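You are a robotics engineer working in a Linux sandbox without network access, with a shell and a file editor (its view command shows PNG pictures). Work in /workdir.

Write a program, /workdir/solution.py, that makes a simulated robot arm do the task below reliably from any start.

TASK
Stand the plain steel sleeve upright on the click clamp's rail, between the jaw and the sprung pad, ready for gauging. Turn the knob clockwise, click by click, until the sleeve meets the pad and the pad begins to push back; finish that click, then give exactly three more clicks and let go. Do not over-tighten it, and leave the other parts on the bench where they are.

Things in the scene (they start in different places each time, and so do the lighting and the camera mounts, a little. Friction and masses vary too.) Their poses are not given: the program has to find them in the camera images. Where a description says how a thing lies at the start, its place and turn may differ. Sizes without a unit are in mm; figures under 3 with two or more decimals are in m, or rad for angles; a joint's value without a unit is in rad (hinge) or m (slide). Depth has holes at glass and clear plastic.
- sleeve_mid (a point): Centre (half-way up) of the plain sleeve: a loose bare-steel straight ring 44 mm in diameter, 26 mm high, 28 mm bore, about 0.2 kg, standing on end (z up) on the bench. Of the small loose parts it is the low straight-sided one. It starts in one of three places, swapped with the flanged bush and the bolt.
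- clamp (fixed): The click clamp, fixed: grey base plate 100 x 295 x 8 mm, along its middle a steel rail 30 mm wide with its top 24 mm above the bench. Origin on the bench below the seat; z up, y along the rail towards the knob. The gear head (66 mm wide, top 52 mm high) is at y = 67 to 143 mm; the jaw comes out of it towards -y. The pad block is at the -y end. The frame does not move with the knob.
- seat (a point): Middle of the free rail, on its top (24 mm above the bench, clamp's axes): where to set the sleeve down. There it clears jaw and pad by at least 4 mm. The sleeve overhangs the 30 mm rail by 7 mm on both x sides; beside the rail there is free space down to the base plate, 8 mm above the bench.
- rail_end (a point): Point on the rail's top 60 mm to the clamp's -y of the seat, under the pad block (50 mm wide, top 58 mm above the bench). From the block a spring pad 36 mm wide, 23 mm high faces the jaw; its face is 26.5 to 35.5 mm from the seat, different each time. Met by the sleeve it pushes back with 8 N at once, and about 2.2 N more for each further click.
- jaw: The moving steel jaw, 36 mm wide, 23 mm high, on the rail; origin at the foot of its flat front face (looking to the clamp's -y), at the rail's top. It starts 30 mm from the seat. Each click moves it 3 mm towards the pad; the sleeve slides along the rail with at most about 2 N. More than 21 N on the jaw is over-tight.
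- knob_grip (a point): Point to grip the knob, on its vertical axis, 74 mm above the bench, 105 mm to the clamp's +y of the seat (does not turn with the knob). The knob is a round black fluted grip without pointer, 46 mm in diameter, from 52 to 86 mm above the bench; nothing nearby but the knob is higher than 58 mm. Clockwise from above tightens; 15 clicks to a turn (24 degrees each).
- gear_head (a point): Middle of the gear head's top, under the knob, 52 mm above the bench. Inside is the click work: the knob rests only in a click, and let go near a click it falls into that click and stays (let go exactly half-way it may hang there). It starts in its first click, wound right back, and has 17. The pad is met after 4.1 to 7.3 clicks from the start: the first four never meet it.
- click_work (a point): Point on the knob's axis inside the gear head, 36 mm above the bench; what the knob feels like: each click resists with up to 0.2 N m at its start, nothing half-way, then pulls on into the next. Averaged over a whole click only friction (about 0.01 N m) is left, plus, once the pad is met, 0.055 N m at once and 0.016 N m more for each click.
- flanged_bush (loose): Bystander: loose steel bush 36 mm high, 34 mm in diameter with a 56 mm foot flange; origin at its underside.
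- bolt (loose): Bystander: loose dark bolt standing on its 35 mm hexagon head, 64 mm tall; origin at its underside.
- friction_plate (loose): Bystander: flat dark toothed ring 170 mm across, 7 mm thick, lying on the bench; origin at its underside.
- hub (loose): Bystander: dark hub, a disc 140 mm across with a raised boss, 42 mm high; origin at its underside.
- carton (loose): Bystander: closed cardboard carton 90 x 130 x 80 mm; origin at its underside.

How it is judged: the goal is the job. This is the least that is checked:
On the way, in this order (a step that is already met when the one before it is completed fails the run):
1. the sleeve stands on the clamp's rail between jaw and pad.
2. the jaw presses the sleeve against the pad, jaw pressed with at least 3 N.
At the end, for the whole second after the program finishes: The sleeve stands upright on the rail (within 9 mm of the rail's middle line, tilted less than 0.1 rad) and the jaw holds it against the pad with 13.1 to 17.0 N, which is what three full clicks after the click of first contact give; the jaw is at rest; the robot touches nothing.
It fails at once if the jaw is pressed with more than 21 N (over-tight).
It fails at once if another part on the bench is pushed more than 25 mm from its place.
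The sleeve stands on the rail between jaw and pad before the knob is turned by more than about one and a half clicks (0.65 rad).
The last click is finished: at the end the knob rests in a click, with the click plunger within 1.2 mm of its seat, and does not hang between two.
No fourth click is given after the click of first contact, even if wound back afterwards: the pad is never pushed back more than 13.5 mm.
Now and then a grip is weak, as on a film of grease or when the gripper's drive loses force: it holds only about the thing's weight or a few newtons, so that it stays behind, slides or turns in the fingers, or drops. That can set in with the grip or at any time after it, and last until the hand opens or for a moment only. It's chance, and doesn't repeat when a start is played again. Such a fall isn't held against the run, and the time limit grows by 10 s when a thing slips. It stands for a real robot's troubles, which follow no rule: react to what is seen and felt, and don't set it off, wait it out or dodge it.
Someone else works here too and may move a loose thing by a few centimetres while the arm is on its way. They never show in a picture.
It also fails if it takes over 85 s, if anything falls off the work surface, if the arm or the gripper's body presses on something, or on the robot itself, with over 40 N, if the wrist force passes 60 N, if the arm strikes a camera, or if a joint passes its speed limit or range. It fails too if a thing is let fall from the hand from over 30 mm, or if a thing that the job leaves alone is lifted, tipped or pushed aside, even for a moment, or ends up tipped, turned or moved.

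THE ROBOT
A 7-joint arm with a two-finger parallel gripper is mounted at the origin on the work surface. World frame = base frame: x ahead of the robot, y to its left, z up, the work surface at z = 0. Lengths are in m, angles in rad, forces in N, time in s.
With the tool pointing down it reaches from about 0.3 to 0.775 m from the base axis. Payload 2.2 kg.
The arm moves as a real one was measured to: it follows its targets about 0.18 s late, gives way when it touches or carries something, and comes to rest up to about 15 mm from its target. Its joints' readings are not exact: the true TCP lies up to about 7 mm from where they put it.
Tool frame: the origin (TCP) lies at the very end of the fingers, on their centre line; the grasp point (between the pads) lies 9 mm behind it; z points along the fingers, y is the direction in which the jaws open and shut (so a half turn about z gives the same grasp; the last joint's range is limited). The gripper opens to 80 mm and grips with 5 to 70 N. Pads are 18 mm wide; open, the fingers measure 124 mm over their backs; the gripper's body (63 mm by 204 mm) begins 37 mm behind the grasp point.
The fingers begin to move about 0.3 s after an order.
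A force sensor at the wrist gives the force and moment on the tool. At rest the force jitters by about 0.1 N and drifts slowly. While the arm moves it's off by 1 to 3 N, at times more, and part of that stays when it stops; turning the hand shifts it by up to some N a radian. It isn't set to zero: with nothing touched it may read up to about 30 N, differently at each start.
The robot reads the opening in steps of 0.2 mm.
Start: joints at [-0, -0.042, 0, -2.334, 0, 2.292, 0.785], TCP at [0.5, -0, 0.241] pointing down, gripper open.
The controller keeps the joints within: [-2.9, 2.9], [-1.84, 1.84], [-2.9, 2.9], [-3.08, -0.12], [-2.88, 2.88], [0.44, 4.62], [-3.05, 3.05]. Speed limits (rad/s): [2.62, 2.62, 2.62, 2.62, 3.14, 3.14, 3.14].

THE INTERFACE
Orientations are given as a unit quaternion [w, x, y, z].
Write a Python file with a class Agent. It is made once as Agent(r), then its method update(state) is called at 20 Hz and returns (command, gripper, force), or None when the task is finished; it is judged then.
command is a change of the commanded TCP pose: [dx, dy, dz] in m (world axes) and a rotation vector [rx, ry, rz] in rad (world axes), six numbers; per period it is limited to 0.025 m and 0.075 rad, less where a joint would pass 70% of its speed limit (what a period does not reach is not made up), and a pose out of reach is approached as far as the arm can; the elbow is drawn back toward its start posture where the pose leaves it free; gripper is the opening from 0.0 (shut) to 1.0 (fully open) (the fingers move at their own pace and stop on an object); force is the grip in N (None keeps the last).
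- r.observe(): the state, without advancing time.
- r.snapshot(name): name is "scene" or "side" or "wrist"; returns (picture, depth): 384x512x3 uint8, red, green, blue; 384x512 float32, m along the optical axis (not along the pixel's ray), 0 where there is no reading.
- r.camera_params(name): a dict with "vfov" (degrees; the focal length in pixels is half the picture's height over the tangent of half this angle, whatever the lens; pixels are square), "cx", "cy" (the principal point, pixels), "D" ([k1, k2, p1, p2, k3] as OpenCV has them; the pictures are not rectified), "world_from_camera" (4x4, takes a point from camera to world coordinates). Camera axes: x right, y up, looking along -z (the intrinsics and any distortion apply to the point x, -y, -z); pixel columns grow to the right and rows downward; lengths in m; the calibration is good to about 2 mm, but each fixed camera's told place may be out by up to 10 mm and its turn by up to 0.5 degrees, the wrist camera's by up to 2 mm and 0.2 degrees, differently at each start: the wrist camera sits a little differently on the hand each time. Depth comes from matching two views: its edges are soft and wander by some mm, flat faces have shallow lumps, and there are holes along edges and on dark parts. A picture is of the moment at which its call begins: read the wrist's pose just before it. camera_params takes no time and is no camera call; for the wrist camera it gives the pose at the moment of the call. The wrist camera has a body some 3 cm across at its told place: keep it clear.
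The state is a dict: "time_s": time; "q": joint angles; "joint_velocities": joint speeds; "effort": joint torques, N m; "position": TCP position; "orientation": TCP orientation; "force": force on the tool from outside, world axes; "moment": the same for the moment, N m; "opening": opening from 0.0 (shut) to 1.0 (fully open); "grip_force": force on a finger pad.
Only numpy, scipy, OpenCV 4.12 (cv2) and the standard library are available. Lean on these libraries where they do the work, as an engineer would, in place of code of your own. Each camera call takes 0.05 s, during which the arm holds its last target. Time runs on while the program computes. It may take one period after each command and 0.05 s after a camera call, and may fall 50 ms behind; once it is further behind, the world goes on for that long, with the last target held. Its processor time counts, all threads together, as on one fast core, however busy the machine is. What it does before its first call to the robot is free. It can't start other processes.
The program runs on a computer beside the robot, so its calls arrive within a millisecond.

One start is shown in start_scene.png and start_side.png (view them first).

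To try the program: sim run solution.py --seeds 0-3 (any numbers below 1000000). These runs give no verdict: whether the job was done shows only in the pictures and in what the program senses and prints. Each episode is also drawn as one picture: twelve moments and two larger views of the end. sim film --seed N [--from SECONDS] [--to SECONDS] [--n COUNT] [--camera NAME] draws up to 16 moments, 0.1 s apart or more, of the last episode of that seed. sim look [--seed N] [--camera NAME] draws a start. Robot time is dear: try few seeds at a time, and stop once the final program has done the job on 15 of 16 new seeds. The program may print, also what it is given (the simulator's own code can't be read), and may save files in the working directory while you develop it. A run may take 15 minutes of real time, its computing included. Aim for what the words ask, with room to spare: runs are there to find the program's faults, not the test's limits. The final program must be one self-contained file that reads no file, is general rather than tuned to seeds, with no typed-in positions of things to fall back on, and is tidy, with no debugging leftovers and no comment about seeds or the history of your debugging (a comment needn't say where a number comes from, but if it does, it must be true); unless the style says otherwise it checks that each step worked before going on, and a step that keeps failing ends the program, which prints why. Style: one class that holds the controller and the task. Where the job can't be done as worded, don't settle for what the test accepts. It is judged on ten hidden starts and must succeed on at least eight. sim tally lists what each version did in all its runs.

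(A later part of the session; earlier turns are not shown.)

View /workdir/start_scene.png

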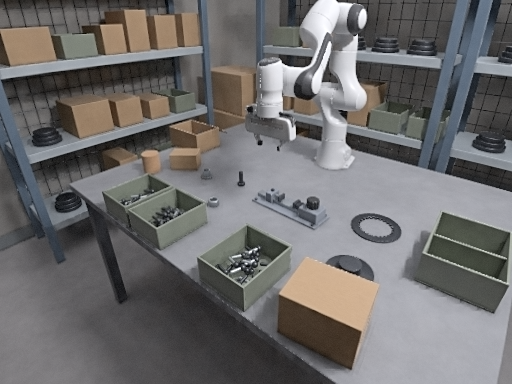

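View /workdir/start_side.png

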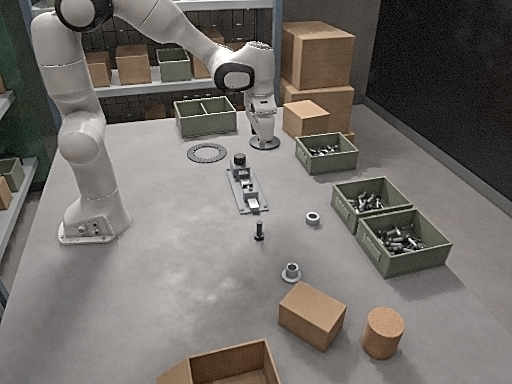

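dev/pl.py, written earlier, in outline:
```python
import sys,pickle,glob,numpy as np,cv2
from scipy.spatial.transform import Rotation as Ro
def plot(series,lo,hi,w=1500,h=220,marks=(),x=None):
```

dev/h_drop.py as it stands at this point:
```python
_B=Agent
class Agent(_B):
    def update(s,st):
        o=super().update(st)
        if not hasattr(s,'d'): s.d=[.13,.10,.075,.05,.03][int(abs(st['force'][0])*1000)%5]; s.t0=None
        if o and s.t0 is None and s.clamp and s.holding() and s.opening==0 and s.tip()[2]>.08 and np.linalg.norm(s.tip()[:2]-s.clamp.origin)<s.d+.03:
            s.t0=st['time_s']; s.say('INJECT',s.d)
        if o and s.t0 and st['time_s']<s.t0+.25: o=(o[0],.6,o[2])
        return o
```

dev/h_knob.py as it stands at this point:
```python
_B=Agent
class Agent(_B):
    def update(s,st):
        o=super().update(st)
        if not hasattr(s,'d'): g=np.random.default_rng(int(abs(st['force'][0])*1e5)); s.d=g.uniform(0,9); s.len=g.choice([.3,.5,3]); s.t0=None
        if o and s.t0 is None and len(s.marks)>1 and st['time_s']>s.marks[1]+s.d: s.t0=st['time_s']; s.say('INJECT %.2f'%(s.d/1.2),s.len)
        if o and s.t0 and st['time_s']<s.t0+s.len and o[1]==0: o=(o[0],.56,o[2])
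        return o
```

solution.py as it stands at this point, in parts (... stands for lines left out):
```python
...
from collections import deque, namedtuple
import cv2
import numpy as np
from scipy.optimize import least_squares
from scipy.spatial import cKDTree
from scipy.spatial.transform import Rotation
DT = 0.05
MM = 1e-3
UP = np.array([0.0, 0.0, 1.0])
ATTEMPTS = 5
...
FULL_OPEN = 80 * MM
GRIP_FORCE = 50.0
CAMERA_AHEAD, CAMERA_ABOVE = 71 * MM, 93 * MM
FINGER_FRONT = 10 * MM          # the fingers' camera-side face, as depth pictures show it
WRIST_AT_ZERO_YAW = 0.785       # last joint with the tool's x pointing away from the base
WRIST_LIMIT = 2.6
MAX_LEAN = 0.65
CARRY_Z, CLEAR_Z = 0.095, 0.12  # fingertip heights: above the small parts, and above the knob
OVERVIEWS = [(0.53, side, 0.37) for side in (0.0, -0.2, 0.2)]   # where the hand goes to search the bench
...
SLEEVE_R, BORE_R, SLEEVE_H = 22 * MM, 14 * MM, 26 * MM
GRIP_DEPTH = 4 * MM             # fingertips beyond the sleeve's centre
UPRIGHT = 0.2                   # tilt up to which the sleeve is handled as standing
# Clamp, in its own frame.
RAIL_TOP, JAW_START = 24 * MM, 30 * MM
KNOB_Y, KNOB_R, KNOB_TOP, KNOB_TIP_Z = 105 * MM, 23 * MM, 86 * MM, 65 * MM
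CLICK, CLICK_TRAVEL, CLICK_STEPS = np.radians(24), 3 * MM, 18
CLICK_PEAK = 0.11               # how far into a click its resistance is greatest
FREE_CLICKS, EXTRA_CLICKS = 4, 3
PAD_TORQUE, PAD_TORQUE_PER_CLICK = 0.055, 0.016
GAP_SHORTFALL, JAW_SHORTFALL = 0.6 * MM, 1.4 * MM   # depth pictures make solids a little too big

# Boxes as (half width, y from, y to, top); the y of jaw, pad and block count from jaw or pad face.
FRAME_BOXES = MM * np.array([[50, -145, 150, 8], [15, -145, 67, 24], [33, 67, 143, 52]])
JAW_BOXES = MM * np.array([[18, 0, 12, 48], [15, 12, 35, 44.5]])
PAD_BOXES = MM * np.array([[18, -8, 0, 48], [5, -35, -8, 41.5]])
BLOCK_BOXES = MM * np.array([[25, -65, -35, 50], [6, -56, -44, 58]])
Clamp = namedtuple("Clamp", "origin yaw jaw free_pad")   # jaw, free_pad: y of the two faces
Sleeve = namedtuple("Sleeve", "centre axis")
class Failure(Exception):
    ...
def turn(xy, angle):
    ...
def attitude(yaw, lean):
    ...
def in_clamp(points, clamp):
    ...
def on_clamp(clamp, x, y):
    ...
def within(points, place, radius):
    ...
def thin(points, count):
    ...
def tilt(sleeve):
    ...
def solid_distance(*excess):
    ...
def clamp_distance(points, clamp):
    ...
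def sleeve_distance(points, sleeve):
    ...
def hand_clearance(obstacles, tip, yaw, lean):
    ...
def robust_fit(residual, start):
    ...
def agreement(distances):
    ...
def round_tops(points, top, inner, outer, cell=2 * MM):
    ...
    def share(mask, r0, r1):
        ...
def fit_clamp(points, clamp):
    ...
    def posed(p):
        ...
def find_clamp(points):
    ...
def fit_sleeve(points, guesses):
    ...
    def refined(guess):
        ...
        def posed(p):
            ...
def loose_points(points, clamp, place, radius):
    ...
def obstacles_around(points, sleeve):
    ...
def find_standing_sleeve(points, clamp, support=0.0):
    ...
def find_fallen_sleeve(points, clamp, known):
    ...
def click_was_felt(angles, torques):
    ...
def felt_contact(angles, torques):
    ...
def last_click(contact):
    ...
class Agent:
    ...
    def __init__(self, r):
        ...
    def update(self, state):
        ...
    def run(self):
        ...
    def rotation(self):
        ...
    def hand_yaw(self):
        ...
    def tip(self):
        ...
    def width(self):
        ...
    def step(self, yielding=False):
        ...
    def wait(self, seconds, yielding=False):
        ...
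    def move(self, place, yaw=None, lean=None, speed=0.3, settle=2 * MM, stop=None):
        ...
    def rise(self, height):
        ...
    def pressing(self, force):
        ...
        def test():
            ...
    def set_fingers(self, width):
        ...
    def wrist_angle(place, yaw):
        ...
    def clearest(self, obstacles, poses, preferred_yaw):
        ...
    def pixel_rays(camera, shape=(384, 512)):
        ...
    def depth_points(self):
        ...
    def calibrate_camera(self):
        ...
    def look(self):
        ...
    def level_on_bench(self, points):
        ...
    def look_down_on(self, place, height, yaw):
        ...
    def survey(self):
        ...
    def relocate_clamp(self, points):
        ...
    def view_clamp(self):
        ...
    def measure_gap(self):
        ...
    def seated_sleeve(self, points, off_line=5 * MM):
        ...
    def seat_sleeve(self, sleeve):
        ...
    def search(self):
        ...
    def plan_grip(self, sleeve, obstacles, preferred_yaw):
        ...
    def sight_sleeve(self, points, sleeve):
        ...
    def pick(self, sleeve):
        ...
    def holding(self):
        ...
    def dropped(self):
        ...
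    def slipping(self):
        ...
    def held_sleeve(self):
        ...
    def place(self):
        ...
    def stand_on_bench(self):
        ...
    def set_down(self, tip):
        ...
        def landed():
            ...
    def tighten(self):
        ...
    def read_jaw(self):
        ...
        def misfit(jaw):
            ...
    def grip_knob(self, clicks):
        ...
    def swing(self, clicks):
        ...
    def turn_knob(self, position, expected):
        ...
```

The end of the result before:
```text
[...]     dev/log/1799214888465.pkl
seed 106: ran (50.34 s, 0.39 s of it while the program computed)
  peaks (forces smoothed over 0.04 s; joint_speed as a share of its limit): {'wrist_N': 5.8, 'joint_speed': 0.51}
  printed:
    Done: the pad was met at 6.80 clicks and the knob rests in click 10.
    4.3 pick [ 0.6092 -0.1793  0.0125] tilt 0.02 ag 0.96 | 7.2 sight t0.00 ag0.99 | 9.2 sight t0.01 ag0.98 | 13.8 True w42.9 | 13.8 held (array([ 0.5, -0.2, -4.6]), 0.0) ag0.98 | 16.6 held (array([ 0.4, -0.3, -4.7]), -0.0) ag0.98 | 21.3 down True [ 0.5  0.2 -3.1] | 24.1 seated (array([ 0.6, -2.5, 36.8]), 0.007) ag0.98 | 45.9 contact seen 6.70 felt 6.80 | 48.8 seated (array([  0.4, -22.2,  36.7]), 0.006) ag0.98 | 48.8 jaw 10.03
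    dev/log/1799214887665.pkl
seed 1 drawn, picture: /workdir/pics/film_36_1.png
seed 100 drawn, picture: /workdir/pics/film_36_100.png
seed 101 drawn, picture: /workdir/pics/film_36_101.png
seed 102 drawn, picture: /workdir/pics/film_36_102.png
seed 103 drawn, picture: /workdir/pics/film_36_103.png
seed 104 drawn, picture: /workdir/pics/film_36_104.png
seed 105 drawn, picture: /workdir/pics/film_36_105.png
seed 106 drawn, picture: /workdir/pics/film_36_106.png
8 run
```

```bash
cd /workdir; sed -i 's/GAP_SHORTFALL, JAW_SHORTFALL = 0.6/GAP_SHORTFALL, JAW_SHORTFALL = 0.7/' solution.py; sed -i 's/\[.13,.10,.075,.05,.03\]/[.24,.2,.16,.13,.12]/' dev/h_drop.py; cat solution.py dev/tail.py dev/h_drop.py > dev/t1.py; sed -i 's/uniform(0,9)/uniform(8,10.5)/; s/\[.3,.5,3\]/[.35,.5]/' dev/h_knob.py; cat solution.py dev/tail.py dev/h_knob.py > dev/t2.py; sim run dev/t1.py --seeds 20-23; sim run dev/t2.py --seeds 24-25; awk 'length>120' solution.py; sed -n '/^class Agent/,$p' solution.py | sed -n '215,345p'
```

View /workdir/pics/film_36_104.png

```text
seed 20: stopped at 95.01 s: out of time (95.01 s, 0.54 s of it while the program computed)
  peaks (forces smoothed over 0.04 s; joint_speed as a share of its limit): {'wrist_N': 11.73, 'joint_speed': 0.7}; upsets: ['sleeve was moved 26 mm at 8.8 s']
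  printed:
    6.8 pick [ 0.5817 -0.4087  0.0124] tilt 0.01 ag 0.96 | 10.5 sight t0.01 ag0.99 | 12.8 sight t0.00 ag0.98 | 17.4 True w43.0 | 17.4 held (array([ 0.3, -0.1, -5.4]), 0.0) ag0.98 | 19.3 INJECT 0.24 | 21.6 pick [ 0.4834 -0.0999  0.0216] tilt 1.56 ag 0.95 | 21.6 CLEAR 12.7 dyaw 0.18 | 23.2 sight t1.56 ag0.94 | 23.2 CLEAR 8.8 dyaw -0.01 | 26.2 sight t1.57 ag0.94 | 31.3 sight t1.56 ag0.95 | 32.7 sight t1.56 ag0.94 | 37.1 True w46.8 | 37.1 held (array([-5.9, -0.4, -5.4]), 0.91) ag0.99 | 37.4 held (array([-5.6, -0.1, -5.1]), 0.9) ag0.99 | 45.3 down True [4.1 0.6 9. ] | 48.1 pick [ 0.5624 -0.3919  0.0128] tilt 0.01 ag 0.99 | 52.3 sight t0.01 ag1.00 | 53.4 sight t0.00 ag0.99 | 58.7 False w43.3 | 61.9 pick [ 0.5559 -0.3889  0.0126] tilt 0.01 ag 0.99 | 62.9 sight t0.01 ag0.99 | 65.1 sight t0.00 ag0.98 | 69.7 True w44.5 | 69.7 held (array([ 2.2,  0.5, -4.5]), -0.03) ag0.99 | 74.2 held (array([ 2.1,  0.4, -4.5]), -0.03) ag0.98 | 79.3 down True [ 2.3  0.2 -2.6] | 82.1 seated (array([ 0. , -3. , 36.7]), 0.003) ag0.99
    dev/log/1799214981676.pkl
    The knob slipped in click 1.
seed 21: ran (82.43 s, 0.68 s of it while the program computed)
  peaks (forces smoothed over 0.04 s; joint_speed as a share of its limit): {'wrist_N': 5.66, 'joint_speed': 0.43}
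  printed:
    Done: the pad was met at 4.32 clicks and the knob rests in click 8.
    4.6 pick [ 0.5354 -0.3945  0.0123] tilt 0.02 ag 0.95 | 4.6 CLEAR 14.1 dyaw 0.10 | 8.4 sight t0.01 ag0.99 | 10.7 sight t0.01 ag0.99 | 15.2 True w43.0 | 15.2 held (array([ 0.6, -0.2, -5.3]), 0.0) ag0.98 | 17.9 INJECT 0.12 | 20.3 pick [0.5115 0.1298 0.0591] tilt 0.70 ag 0.97 | 20.3 CLEAR 7.6 dyaw -0.07 | 21.5 sight t0.71 ag0.94 | 21.5 CLEAR 5.7 dyaw 0.00 | 23.7 sight t0.71 ag0.95 | 23.7 CLEAR 6.6 dyaw 0.01 | 27.8 True w43.0 | 27.8 held (array([ 1.5, -0.5, -4.2]), -0.64) ag0.98 | 28.1 held (array([ 1.7, -0.4, -4.2]), -0.64) ag0.98 | 28.1 CLEAR 11.4 dyaw 0.17 | 36.6 down True [ 2.7 -1.7 -1.5] | 39.5 pick [ 0.5353 -0.3948  0.0127] tilt 0.01 ag 0.99 | 39.5 CLEAR 13.9 dyaw 0.10 | 40.5 sight t0.00 ag1.00 | 42.0 sight t0.01 ag0.99 | 46.6 True w43.0 | 46.6 held (array([ 0.4, -0.2, -5.3]), 0.01) ag0.97 | 51.7 held (array([ 0.2, -0.2, -5.3]), 0.0) ag0.98 | 56.5 down True [ 1.   0.2 -3.7] | 59.4 seated (array([ 1. ,  0.6, 36.6]), 0.004) ag0.98 | 77.9 contact seen 4.26 felt 4.32 | 80.9 seated (array([  1.3, -16.4,  36.6]), 0.007) ag0.98 | 80.9 jaw 8.03
    dev/log/1799214972097.pkl
seed 22: ran (61.27 s, 0.47 s of it while the program computed)
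  peaks (forces smoothed over 0.04 s; joint_speed as a share of its limit): {'wrist_N': 5.32, 'joint_speed': 0.44}
  printed:
    Done: the pad was met at 4.30 clicks and the knob rests in click 8.
    6.5 pick [ 0.5465 -0.4579  0.0123] tilt 0.03 ag 0.95 | 6.5 CLEAR 10.7 dyaw -1.05 | 9.9 sight t0.00 ag1.00 | 12.1 sight t0.01 ag0.98 | 16.7 True w43.0 | 16.7 held (array([ 0.6, -0.2, -4.8]), 0.0) ag0.98 | 18.8 INJECT 0.2 | 21.1 pick [ 0.5049 -0.0204  0.0127] tilt 0.01 ag 0.99 | 22.9 sight t0.01 ag1.00 | 25.1 sight t0.00 ag0.99 | 28.9 True w42.9 | 28.9 held (array([ 0.2, -0.1, -3.2]), -0.0) ag0.98 | 31.8 held (array([ 0.3, -0.2, -3.2]), 0.0) ag0.97 | 36.6 down True [ 1.2  0.3 -3.5] | 39.3 seated (array([ 0.4,  0.5, 36.8]), 0.004) ag0.99 | 57.3 contact seen 4.20 felt 4.30 | 59.7 seated (array([  0.7, -16.5,  36.8]), 0.003) ag0.98 | 59.7 jaw 8.12
    dev/log/1799214956391.pkl
seed 23: ran (85.39 s, 0.54 s of it while the program computed)
  peaks (forces smoothed over 0.04 s; joint_speed as a share of its limit): {'wrist_N': 6.77, 'joint_speed': 0.54}; upsets: ['sleeve was moved 27 mm at 5.9 s']
  printed:
    Done: the pad was met at 4.68 clicks and the knob rests in click 8.
    4.5 pick [ 0.502  -0.2846  0.0122] tilt 0.01 ag 0.96 | 7.6 sight t0.01 ag1.00 | 10.7 sight t0.01 ag0.99 | 15.3 True w42.9 | 15.3 CLEAR 12.0 dyaw -0.49 | 15.3 held (array([ 0.5, -0.2, -5.5]), 0.01) ag0.98 | 17.0 INJECT 0.16 | 19.5 pick [ 0.5818 -0.0257  0.0216] tilt 1.57 ag 0.95 | 21.7 sight t1.57 ag0.94 | 24.5 sight t1.56 ag0.93 | 28.3 True w42.7 | 28.3 CLEAR 12.0 dyaw -0.49 | 28.3 held (array([-1.5, -0.1, -3.9]), 0.92) ag0.98 | 28.6 held (array([-1.2, -0.1, -3.7]), 0.91) ag0.99 | 38.8 down True [ 2.7  0.6 -2.4] | 41.6 pick [ 0.5237 -0.2693  0.0128] tilt 0.01 ag 0.98 | 44.1 sight t0.00 ag0.99 | 46.3 sight t0.01 ag0.98 | 50.4 True w42.9 | 50.4 CLEAR 12.0 dyaw -0.49 | 50.4 held (array([ 0.1, -0.1, -5.1]), 0.0) ag0.98 | 54.6 held (array([ 0. , -0.1, -5.1]), -0.0) ag0.98 | 59.9 down True [ 0.6 -0.2 -3.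 ] | 62.2 seated (array([ 0.8,  0.3, 36.8]), 0.004) ag0.99 | 81.1 contact seen 4.64 felt 4.68 | 83.9 seated (array([  0.8, -16.8,  36.9]), 0.005) ag0.99 | 83.9 jaw 8.03
    dev/log/1799214972988.pkl
seed 20 drawn, picture: /workdir/pics/film_40_20.png
seed 21 drawn, picture: /workdir/pics/film_40_21.png
seed 22 drawn, picture: /workdir/pics/film_40_22.png
seed 23 drawn, picture: /workdir/pics/film_40_23.png
4 run
seed 24: ran (47.76 s, 0.46 s of it while the program computed)
  peaks (forces smoothed over 0.04 s; joint_speed as a share of its limit): {'wrist_N': 6.37, 'joint_speed': 0.56}; upsets: ['sleeve was moved 35 mm at 3.6 s']
  printed:
    Done: the pad was met at 5.52 clicks and the knob rests in click 9.
    4.2 pick [ 0.5143 -0.149   0.0124] tilt 0.01 ag 0.97 | 6.6 sight t0.00 ag0.99 | 8.4 sight t0.00 ag0.98 | 13.0 True w43.0 | 13.0 held (array([ 1.4, -0.2, -4.1]), 0.01) ag0.97 | 15.9 held (array([ 1.5, -0.1, -4. ]), 0.01) ag0.97 | 21.1 down True [ 0.7 -0.4 -2.2] | 23.9 seated (array([ 0.2, -0.9, 36.7]), 0.006) ag0.99 | 40.9 INJECT 7.39 0.35 | 43.9 contact seen 5.51 felt 5.52 | 46.3 seated (array([  0.4, -19.4,  36.7]), 0.004) ag0.97 | 46.3 jaw 9.03
    dev/log/1799215023555.pkl
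seed 25: ran (50.82 s, 0.37 s of it while the program computed)
  peaks (forces smoothed over 0.04 s; joint_speed as a share of its limit): {'wrist_N': 6.6, 'joint_speed': 0.53}
  printed:
    Done: the pad was met at 6.68 clicks and the knob rests in click 10.
    4.1 pick [ 0.535  -0.3332  0.0125] tilt 0.02 ag 0.97 | 4.1 CLEAR 10.2 dyaw 0.31 | 6.9 sight t0.01 ag0.99 | 6.9 CLEAR 11.9 dyaw 0.10 | 9.1 sight t0.00 ag0.99 | 13.7 True w43.0 | 13.7 held (array([ 1.1, -0.2, -6.2]), -0.0) ag0.98 | 17.0 held (array([ 1. , -0.1, -6.2]), 0.0) ag0.98 | 22.1 down True [ 3.8  0.1 -1.8] | 24.9 seated (array([ 0.8, -2.7, 36.7]), 0.003) ag0.98 | 42.8 INJECT 7.65 0.35 | 46.6 contact seen 6.63 felt 6.68 | 49.3 seated (array([  0.7, -22.5,  36.7]), 0.01) ag0.97 | 49.3 jaw 10.12
    dev/log/1799215024600.pkl
seed 24 drawn, picture: /workdir/pics/film_42_24.png
seed 25 drawn, picture: /workdir/pics/film_42_25.png
2 run

    def relocate_clamp(self, points):
        """The joint readings err differently in each posture, so the clamp is placed anew in each."""
        clamp = fit_clamp(points, self.clamp)
        if clamp is None:
            raise Failure("the clamp is not where it was seen before")
        self.clamp = clamp

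    def view_clamp(self):
        """Points from over the seat, the rail lying across the picture."""
        yield from self.rise(CLEAR_Z)
        self.opening = 1.0
        points = yield from self.look_down_on(on_clamp(self.clamp, 0, 10 * MM), 0.14, self.clamp.yaw)
        self.relocate_clamp(points)
        return points

    def measure_gap(self):
        """Find the pad's face by its distance from the jaw's."""
        points = yield from self.view_clamp()
        for _ in range(ATTEMPTS):
            x, y, z = in_clamp(points, self.clamp).T
            y = y[(np.abs(x) < 13 * MM) & (np.abs(z - 36 * MM) < 6 * MM)]
            jaw, pad = y[np.abs(y - JAW_START) < 6 * MM], y[(y < -20 * MM) & (y > -39 * MM)]
            if min(len(jaw), len(pad)) >= 15:
                gap = np.median(jaw) - np.median(pad) + GAP_SHORTFALL
                self.clamp = self.clamp._replace(free_pad=JAW_START - gap)
                return
            points = self.look()
        raise Failure("the faces of jaw and pad are not to be seen")

    def seated_sleeve(self, points, off_line=5 * MM):
        """The sleeve if it stands squarely on the rail between jaw and pad, else None."""
        sleeve = find_standing_sleeve(points[within(points, self.clamp.origin, 0.08)], self.clamp, RAIL_TOP)
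        if sleeve is None:
            return None
        x, y, z = in_clamp(sleeve.centre, self.clamp)
        square = abs(x) < off_line and abs(z - RAIL_TOP - SLEEVE_H / 2) < 2.5 * MM and tilt(sleeve) < 0.08
        return sleeve if square and abs(y) < 30 * MM else None

    # The sleeve

    def seat_sleeve(self, sleeve):
        """Bring the sleeve onto the rail, fetching it again from wherever a slip leaves it."""
        for _ in range(ATTEMPTS):
            if (yield from self.pick(sleeve)) and (yield from self.place()):
                if self.seated_sleeve((yield from self.view_clamp())):
                    return
            sleeve = yield from self.search()
            if within(sleeve.centre[None], self.clamp.origin, 20 * MM)[0]:
                if self.seated_sleeve((yield from self.view_clamp())):
                    return
        raise Failure("the sleeve could not be stood on the rail")

    def search(self):
        """Find the sleeve again: below the hand first, then anywhere."""
        if self.state["grip_force"] > 1.0:
            yield from self.set_fingers(FULL_OPEN)
        self.opening = 1.0
        yield from self.rise(CLEAR_Z)
        here = [*(self.tip()[:2] - turn([30 * MM, 0], self.yaw)), 0.2]
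        for place, yaw in [(here, self.yaw)] + [(place, 0.0) for place in OVERVIEWS]:
            yield from self.move(place, yaw, 0.0, settle=8 * MM)
            yield from self.wait(0.3)
            points = self.look()
            sleeve = (find_standing_sleeve(points, self.clamp)
                      or find_fallen_sleeve(points, self.clamp, self.surroundings))
            if sleeve:
                return sleeve
        raise Failure("the sleeve is lost")

    def plan_grip(self, sleeve, obstacles, preferred_yaw):
        """Tip, yaw and lean for a grip across the sleeve's diameter, as nearly along its axis as may be."""
        if tilt(sleeve) < UPRIGHT:
            angles = [(yaw, 0.0) for yaw in preferred_yaw + np.radians(np.arange(-300, 300, 6))]
        else:
            axis = sleeve.axis * np.copysign(1, sleeve.axis[2])
            heading = np.arctan2(axis[1], axis[0])
            lean = np.clip(tilt(sleeve) - MAX_LEAN, 0, MAX_LEAN)
            angles = [(heading + k * np.pi, lean * (-1) ** k) for k in range(-3, 4)]
            if tilt(sleeve) > np.pi / 2 - UPRIGHT:
                angles += [(yaw, -lean) for yaw, lean in angles]
        poses = [(sleeve.centre + attitude(yaw, lean).apply([0, 0, GRIP_DEPTH]), yaw, lean) for yaw, lean in angles]
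        return self.clearest(obstacles_around(obstacles, sleeve), poses, preferred_yaw)

    def sight_sleeve(self, points, sleeve):
        """The sleeve in a new view, given where it was last seen."""
        if tilt(sleeve) < UPRIGHT and sleeve.centre[2] < SLEEVE_H * 0.7:
            return find_standing_sleeve(points[within(points, sleeve.centre, 0.12)], self.clamp)
        return fit_sleeve(loose_points(points, self.clamp, sleeve.centre, 30 * MM), [sleeve])

    def pick(self, sleeve):
        """Grip the sleeve and lift it; returns whether it came along."""
        tip, yaw, lean = self.plan_grip(sleeve, self.surroundings, self.clamp.yaw + np.pi / 2)
        points = yield from self.look_down_on(sleeve.centre, 0.14, yaw)
        obstacles, aimed_at = self.surroundings, None
        for _ in range(ATTEMPTS):
            sleeve = self.sight_sleeve(points, sleeve)
            if sleeve is None:
                return False
            obstacles = np.vstack([obstacles, obstacles_around(points, sleeve)])
            tip, yaw, lean = self.plan_grip(sleeve, obstacles, yaw)
            if aimed_at is not None and np.linalg.norm(tip - aimed_at) < 4 * MM and abs(yaw - self.yaw) < 0.15:
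                break
            aimed_at = tip
            above = tip - attitude(yaw, lean).apply([0, 0, 76 * MM])
            yield from self.move(above, yaw, lean)
            points = self.look()
        else:
            return False
        if not (yield from self.move(tip, yaw, lean, speed=0.12, settle=1.5 * MM, stop=self.pressing(8.0))):
            return False
        yield from self.set_fingers(0.0)
        if self.free_spot is None:
            self.free_spot = sleeve.centre[:2]
        height = max(CARRY_Z, tip[2] + 0.05) + 0.03 * abs(lean)
        if not self.slipping() and (yield from self.move([*tip[:2], height], speed=0.15, settle=6 * MM,
                                                         stop=self.slipping)):
            return True
        if self.holding():
            yield from self.move(tip, speed=0.1, settle=4 * MM, stop=self.pressing(5.0))
        return False

    def holding(self):
        return abs(self.width() - 2 * SLEEVE_R) < 5 * MM

    def dropped(self):
        return not self.holding()

    def slipping(self):
        return self.dropped() or self.state["grip_force"] < GRIP_FORCE / 2
```

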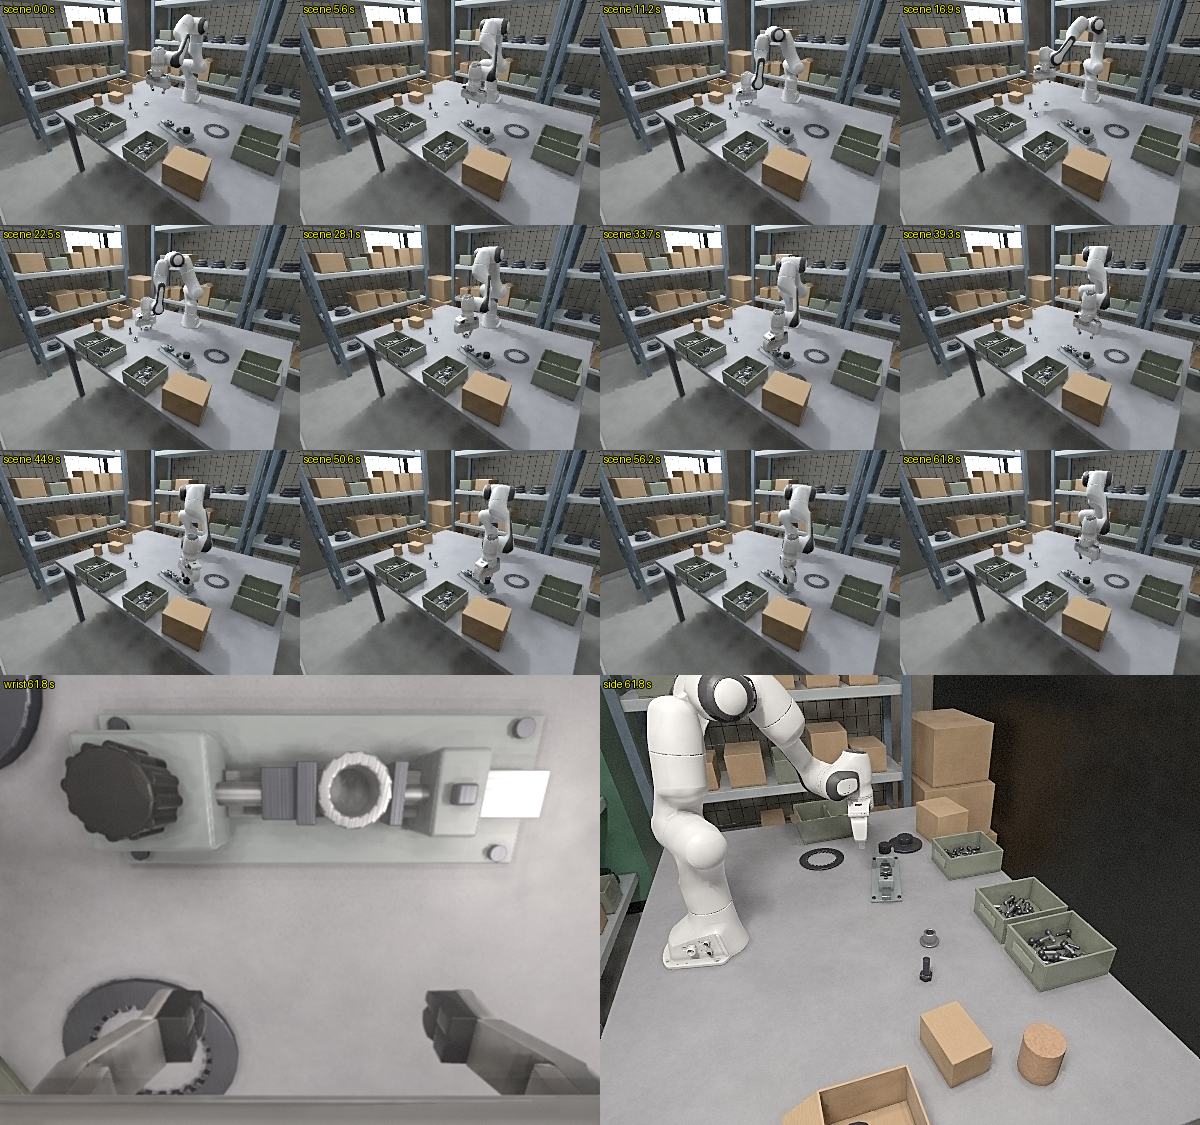

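```bash
cd /workdir; cat > dev/v8.py <<'E'
import sys; sys.path.insert(0,'dev')
from pl import *
sn,log,marks,g,yaw=load(sys.argv[1])
for l,y in list(zip(log,yaw))[400:1700:20]:
    st=l[0]; print('%.1f'%st['time_s'],st['q'].round(2),'yaw %.2f %.2f'%(l[2],y),((st['position']-l[1])*1e3).round(0),l[3].round(3),Ro.from_quat(st['orientation'],scalar_first=True).apply([0,0,1]).round(2))
E
python3 dev/v8.py dev/log/1799214981676.pkl
```

```text
20.7 [ 0.    0.12  0.1  -2.46 -0.08  2.58 -0.63] yaw 1.61 1.59 [ -1.  13. -35.] [-0.003 -0.012  0.008 -0.003 -0.011 -0.002] [ 0.   -0.03 -1.  ]
21.9 [-0.   -0.04  0.07 -2.43 -0.02  2.38 -0.74] yaw 1.61 1.61 [-4.  3.  2.] [ 0.005 -0.013  0.004  0.012  0.009  0.011] [-0.01 -0.02 -1.  ]
22.9 [-0.21  0.19 -0.09 -2.32  0.    2.51 -1.28] yaw 1.79 1.77 [-2. 13.  1.] [ 0.013 -0.01   0.001  0.003 -0.014  0.008] [-0.01 -0.02 -1.  ]
24.0 [-0.33  0.26 -0.03 -2.25  0.24  2.4  -1.54] yaw 1.78 1.78 [-3. -6. 14.] [ 0.009 -0.017  0.003 -0.001 -0.01   0.012] [-0.04  0.18 -0.98]
25.0 [-0.54  0.5   0.11 -2.03  0.5   2.06 -1.78] yaw 1.78 1.77 [ 3. -2. -3.] [ 0.01  -0.013  0.005  0.023 -0.022  0.003] [-0.13  0.57 -0.81]
26.0 [-0.58  0.5   0.14 -2.03  0.5   2.06 -1.78] yaw 1.78 1.78 [ 4. -0.  0.] [-0.001 -0.012  0.008  0.009 -0.01   0.003] [-0.12  0.59 -0.8 ]
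27.0 [-0.61  0.45  0.17 -2.14  0.63  2.19 -1.7 ] yaw 1.39 1.57 [ 3. -5. -1.] [-0.003 -0.011  0.009 -0.017 -0.002 -0.007] [ 0.01  0.6  -0.8 ]
28.0 [-0.56  0.27  0.33 -2.46  1.78  2.82 -1.65] yaw 0.24 0.47 [-2. -7.  2.] [-0.006 -0.012  0.009 -0.014  0.016  0.004] [ 0.53  0.26 -0.81]
29.0 [ 0.65  0.38 -0.69 -2.41  2.85  2.97 -1.72] yaw -0.93 -0.26 [-10. -13.  -6.] [ 0.006 -0.011  0.008 -0.013 -0.01  -0.015] [ 0.56 -0.15 -0.81]
30.0 [ 1.05  0.75 -0.85 -2.22  2.6   3.34 -0.54] yaw -1.36 -0.88 [ 1. -4.  3.] [ 0.015 -0.005  0.011 -0.036 -0.032 -0.045] [ 0.39 -0.48 -0.79]
31.0 [ 0.97  0.72 -0.66 -2.29  2.04  3.42  0.11] yaw -1.36 -0.91 [ 3. -3. -6.] [ 0.005  0.     0.015 -0.014 -0.03  -0.075] [ 0.36 -0.51 -0.78]
32.1 [ 0.65  0.57 -0.33 -2.33  1.8   3.59  0.29] yaw -1.35 -1.00 [-8.  1. -0.] [ 0.01   0.     0.02  -0.013 -0.026 -0.1  ] [ 0.34 -0.49 -0.8 ]
33.1 [ 0.46  0.57 -0.17 -2.28  1.71  3.68  0.29] yaw -1.35 -0.96 [ 6. 12. 25.] [ 0.013 -0.001  0.018 -0.027 -0.025 -0.1  ] [ 0.35 -0.5  -0.79]
34.1 [ 0.45  0.72 -0.26 -2.37  1.21  3.6   0.8 ] yaw -1.35 -0.97 [ 0. -3. -0.] [ 0.007  0.     0.011 -0.01  -0.019 -0.1  ] [ 0.35 -0.49 -0.8 ]
35.1 [ 0.64  0.76 -0.45 -2.42  1.05  3.5   1.03] yaw -1.35 -0.96 [ 0. -1. -1.] [ 0.006 -0.003  0.01  -0.02  -0.014 -0.1  ] [ 0.35 -0.49 -0.8 ]
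36.1 [ 0.76  0.78 -0.58 -2.48  0.86  3.44  1.25] yaw -1.35 -0.96 [ -1.  -2. -24.] [ 0.007 -0.001  0.011 -0.021 -0.017 -0.1  ] [ 0.35 -0.49 -0.8 ]
37.2 [ 1.21  0.66 -1.06 -2.62  0.72  3.22  1.34] yaw -1.35 -0.96 [-7.  1. -1.] [ 0.003 -0.001  0.014  0.007 -0.021 -0.1  ] [ 0.35 -0.49 -0.8 ]
38.2 [ 1.03  0.53 -1.04 -2.6   0.52  3.18  1.41] yaw -1.40 -1.03 [-12.  16.  -6.] [ 0.013  0.002  0.017  0.018 -0.015 -0.1  ] [ 0.31 -0.42 -0.85]
39.2 [-0.04  0.34 -0.4  -2.22  0.68  2.64  1.05] yaw -1.56 -1.26 [-8. 33. 10.] [ 0.02   0.004  0.024 -0.01   0.015 -0.1  ] [ 0.25  0.08 -0.96]
40.2 [-0.64  0.7  -0.13 -1.61  0.82  2.02  1.02] yaw -1.69 -1.35 [-2. 13. -4.] [ 0.022 -0.005  0.017  0.003  0.045 -0.1  ] [ 0.34  0.5  -0.8 ]
41.2 [-0.83  0.79  0.05 -1.47  0.76  1.92  1.12] yaw -1.70 -1.36 [ 2.  1. 32.] [ 0.012 -0.004  0.021  0.033  0.075 -0.1  ] [ 0.36  0.59 -0.72]
42.2 [-0.91  0.96  0.16 -1.37  0.66  1.97  1.14] yaw -1.70 -1.38 [ 4. -4.  2.] [ 0.015 -0.007  0.02   0.051  0.1   -0.1  ] [ 0.34  0.61 -0.72]
43.2 [-0.96  0.97  0.23 -1.38  0.61  1.99  1.16] yaw -1.70 -1.37 [1. 0. 4.] [ 0.009 -0.001  0.018  0.044  0.1   -0.1  ] [ 0.34  0.62 -0.71]
44.2 [-0.98  1.02  0.27 -1.38  0.56  2.04  1.16] yaw -1.70 -1.38 [-2.  4.  5.] [ 0.015 -0.008  0.016  0.044  0.1   -0.1  ] [ 0.33  0.61 -0.72]
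45.2 [-1.    1.03  0.3  -1.35  0.54  2.04  1.18] yaw -1.70 -1.37 [ 4. -3.  4.] [ 0.016 -0.009  0.014  0.045  0.1   -0.1  ] [ 0.34  0.61 -0.71]
46.2 [-1.05  0.84  0.34 -1.43  0.53  1.96  1.25] yaw -1.70 -1.37 [ 5. -9. -1.] [ 0.004  0.001  0.016  0.057  0.1   -0.1  ] [ 0.36  0.6  -0.72]
47.2 [-0.87  0.54  0.26 -1.7   0.27  2.25  1.4 ] yaw -1.70 -1.40 [-0.  1. -9.] [-0.002  0.001  0.015  0.036  0.1   -0.1  ] [ 0.24  0.24 -0.94]
48.3 [-0.75  0.46  0.16 -1.77  0.13  2.35  1.49] yaw -1.69 -1.39 [-2.  1. -1.] [ 0.007 -0.001  0.017  0.006  0.1   -0.1  ] [ 0.19  0.06 -0.98]
49.3 [-0.78  0.52  0.17 -1.67  0.1   2.22  1.06] yaw -1.04 -0.96 [-4.  5.  6.] [ 0.014 -0.007  0.013 -0.024  0.1   -0.1  ] [ 0.13  0.11 -0.99]
50.3 [-0.81  0.85  0.24 -1.13 -0.08  1.71 -0.02] yaw 0.18 0.21 [-0.  5.  5.] [ 0.016 -0.007  0.012 -0.054  0.091 -0.1  ] [-0.15  0.23 -0.96]
51.3 [-0.69  1.04  0.16 -0.84 -0.32  1.57 -1.11] yaw 1.28 1.37 [4. 3. 4.] [ 0.009 -0.005  0.016 -0.084  0.061 -0.1  ] [-0.34  0.01 -0.94]
52.3 [-0.65  0.9   0.07 -1.11 -0.37  1.79 -1.55] yaw 1.61 1.87 [-4. -1.  3.] [ 0.003 -0.     0.018 -0.071  0.031 -0.1  ] [-0.33 -0.14 -0.93]
53.3 [-0.54  0.82  0.01 -1.41 -0.31  2.   -1.5 ] yaw 1.61 1.91 [1. 0. 1.] [ 0.001  0.001  0.022 -0.041  0.001 -0.1  ] [-0.31 -0.13 -0.94]
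54.4 [-0.53  0.9  -0.03 -1.44 -0.25  2.13 -1.5 ] yaw 1.61 1.89 [-8.  4. 10.] [ 0.012 -0.004  0.013 -0.011 -0.029 -0.1  ] [-0.28 -0.1  -0.96]
55.4 [-0.53  0.94 -0.04 -1.4  -0.19  2.14 -1.54] yaw 1.61 1.88 [-1. -1.  3.] [ 0.019 -0.005  0.004  0.019 -0.059 -0.1  ] [-0.26 -0.07 -0.96]
56.4 [-0.53  0.94 -0.05 -1.39 -0.16  2.16 -1.56] yaw 1.61 1.88 [ 5.  1. -1.] [ 0.021 -0.004  0.001  0.029 -0.074 -0.1  ] [-0.23 -0.06 -0.97]
57.4 [-0.52  0.95 -0.06 -1.39 -0.14  2.17 -1.56] yaw 1.61 1.88 [ 6. -1. -3.] [ 0.015 -0.003  0.005  0.04  -0.088 -0.1  ] [-0.22 -0.06 -0.97]
58.4 [-0.52  0.93 -0.06 -1.43 -0.12  2.21 -1.58] yaw 1.61 1.88 [ 2.  1. -4.] [ 0.003  0.001  0.016  0.055 -0.1   -0.1  ] [-0.2  -0.05 -0.98]
59.4 [-0.52  0.91 -0.07 -1.45 -0.12  2.21 -1.59] yaw 1.61 1.88 [-2.  0.  1.] [ 0.004 -0.     0.019  0.053 -0.1   -0.1  ] [-0.2  -0.05 -0.98]
60.4 [-0.52  0.79 -0.07 -1.47 -0.12  2.12 -1.6 ] yaw 1.61 1.88 [  4.  -5. -33.] [ 0.003  0.003  0.018  0.058 -0.1   -0.1  ] [-0.19 -0.05 -0.98]
61.4 [-0.55  0.67 -0.07 -1.35 -0.11  1.89 -1.67] yaw 1.61 1.88 [-6.  5.  4.] [ 0.008 -0.     0.016  0.058 -0.1   -0.1  ] [-0.19 -0.05 -0.98]
62.4 [-0.57  0.74 -0.08 -1.28 -0.11  1.88 -1.69] yaw 1.61 1.88 [ 1. 18. 30.] [ 0.012 -0.005  0.015  0.053 -0.1   -0.1  ] [-0.21 -0.04 -0.98]
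63.5 [-0.55  0.83 -0.08 -1.32 -0.11  2.02 -1.68] yaw 1.61 1.91 [ 13. -35.  17.] [ 0.013 -0.003  0.016  0.033 -0.1   -0.1  ] [-0.2  -0.05 -0.98]
64.5 [-0.51  0.74 -0.08 -1.54 -0.11  2.14 -1.63] yaw 1.61 1.90 [-2.  2.  2.] [ 0.004 -0.001  0.017  0.019 -0.1   -0.1  ] [-0.2  -0.05 -0.98]
65.5 [-0.51  0.75 -0.09 -1.54 -0.11  2.15 -1.63] yaw 1.61 1.90 [-2.  1. 22.] [ 0.01  -0.005  0.013  0.014 -0.1   -0.1  ] [-0.19 -0.05 -0.98]
66.5 [-0.51  0.9  -0.09 -1.48 -0.11  2.24 -1.61] yaw 1.61 1.91 [ 3. -2.  3.] [ 0.017 -0.008  0.013  0.022 -0.1   -0.1  ] [-0.19 -0.06 -0.98]
67.5 [-0.51  0.9  -0.09 -1.48 -0.11  2.24 -1.61] yaw 1.61 1.91 [ 2. -2. -0.] [ 0.01  -0.002  0.011  0.046 -0.1   -0.1  ] [-0.19 -0.06 -0.98]
68.5 [-0.51  0.9  -0.08 -1.48 -0.11  2.24 -1.61] yaw 1.61 1.91 [ 1. -2. -1.] [ 0.01  -0.002  0.011  0.048 -0.1   -0.1  ] [-0.2  -0.05 -0.98]
69.5 [-0.51  0.74 -0.08 -1.52 -0.11  2.12 -1.61] yaw 1.61 1.89 [ 1.  0. -1.] [ 0.003  0.006  0.019  0.064 -0.1   -0.1  ] [-0.19 -0.05 -0.98]
70.6 [-0.45  0.65 -0.06 -1.67 -0.11  2.16 -1.57] yaw 1.61 1.91 [ 10. -34.   0.] [ 0.007  0.003  0.024  0.044 -0.1   -0.1  ] [-0.2  -0.03 -0.98]
71.6 [-0.2   0.35  0.01 -2.17 -0.12  2.32 -1.22] yaw 1.61 1.90 [  6. -46.   1.] [ 0.002 -0.007  0.023  0.016 -0.1   -0.1  ] [-0.21 -0.05 -0.98]
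72.6 [ 0.07  0.28  0.13 -2.29 -0.08  2.35 -0.87] yaw 1.61 1.92 [  4. -28.   0.] [ 0.007 -0.004  0.02   0.038 -0.1   -0.1  ] [-0.21 -0.07 -0.98]
73.6 [ 0.16  0.28  0.14 -2.29 -0.04  2.36 -0.81] yaw 1.61 1.92 [-2. -1.  1.] [ 0.013  0.003  0.018  0.049 -0.1   -0.1  ] [-0.2  -0.05 -0.98]
74.7 [ 0.2   0.32  0.1  -2.29 -0.03  2.42 -0.81] yaw 1.61 1.91 [ 4.  3. 12.] [ 0.015  0.003  0.013  0.053 -0.1   -0.1  ] [-0.18 -0.04 -0.98]
75.7 [ 0.22  0.35  0.07 -2.29 -0.02  2.45 -0.81] yaw 1.61 1.90 [ 2.  1. -3.] [ 0.007 -0.     0.021  0.057 -0.1   -0.1  ] [-0.19 -0.04 -0.98]
76.7 [ 0.24  0.36  0.06 -2.32 -0.01  2.49 -0.81] yaw 1.61 1.89 [-4. -1. 17.] [ 0.01   0.     0.017  0.06  -0.1   -0.1  ] [-0.18 -0.04 -0.98]
77.7 [ 0.25  0.43  0.05 -2.29 -0.01  2.53 -0.81] yaw 1.61 1.89 [-0.  1.  3.] [ 0.019  0.002  0.012  0.06  -0.1   -0.1  ] [-0.18 -0.04 -0.98]
78.7 [ 0.25  0.43  0.04 -2.29 -0.    2.53 -0.81] yaw 1.61 1.89 [ 0.  0. -0.] [ 0.019  0.001  0.007  0.06  -0.1   -0.1  ] [-0.18 -0.04 -0.98]
79.7 [ 0.26  0.41  0.04 -2.28 -0.    2.51 -0.81] yaw 1.61 1.88 [  7.   1. -49.] [ 0.015  0.001  0.011  0.06  -0.1   -0.1  ] [-0.17 -0.04 -0.98]
80.7 [ 0.26  0.19  0.02 -2.36  0.15  2.36 -0.62] yaw 1.04 1.56 [11. -2. -6.] [ 0.004 -0.002  0.018  0.047 -0.1   -0.1  ] [-0.2   0.06 -0.98]
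81.7 [ 0.3  -0.05  0.03 -2.67  0.55  2.63  0.16] yaw 0.04 0.46 [ 3. -3. -1.] [ 0.003 -0.001  0.018  0.017 -0.098 -0.1  ] [-0.02  0.26 -0.96]
82.8 [ 0.33 -0.07  0.03 -2.68  0.51  2.63  0.28] yaw 0.24 0.41 [-10.  -3.   5.] [ 0.011  0.001  0.015 -0.013 -0.068 -0.1  ] [-0.01  0.25 -0.97]
83.8 [ 0.35  0.14  0.03 -2.39  0.17  2.38 -0.23] yaw 1.23 1.27 [ -8. -10.   0.] [ 0.016  0.002  0.01  -0.043 -0.089 -0.1  ] [-0.17  0.06 -0.98]
```

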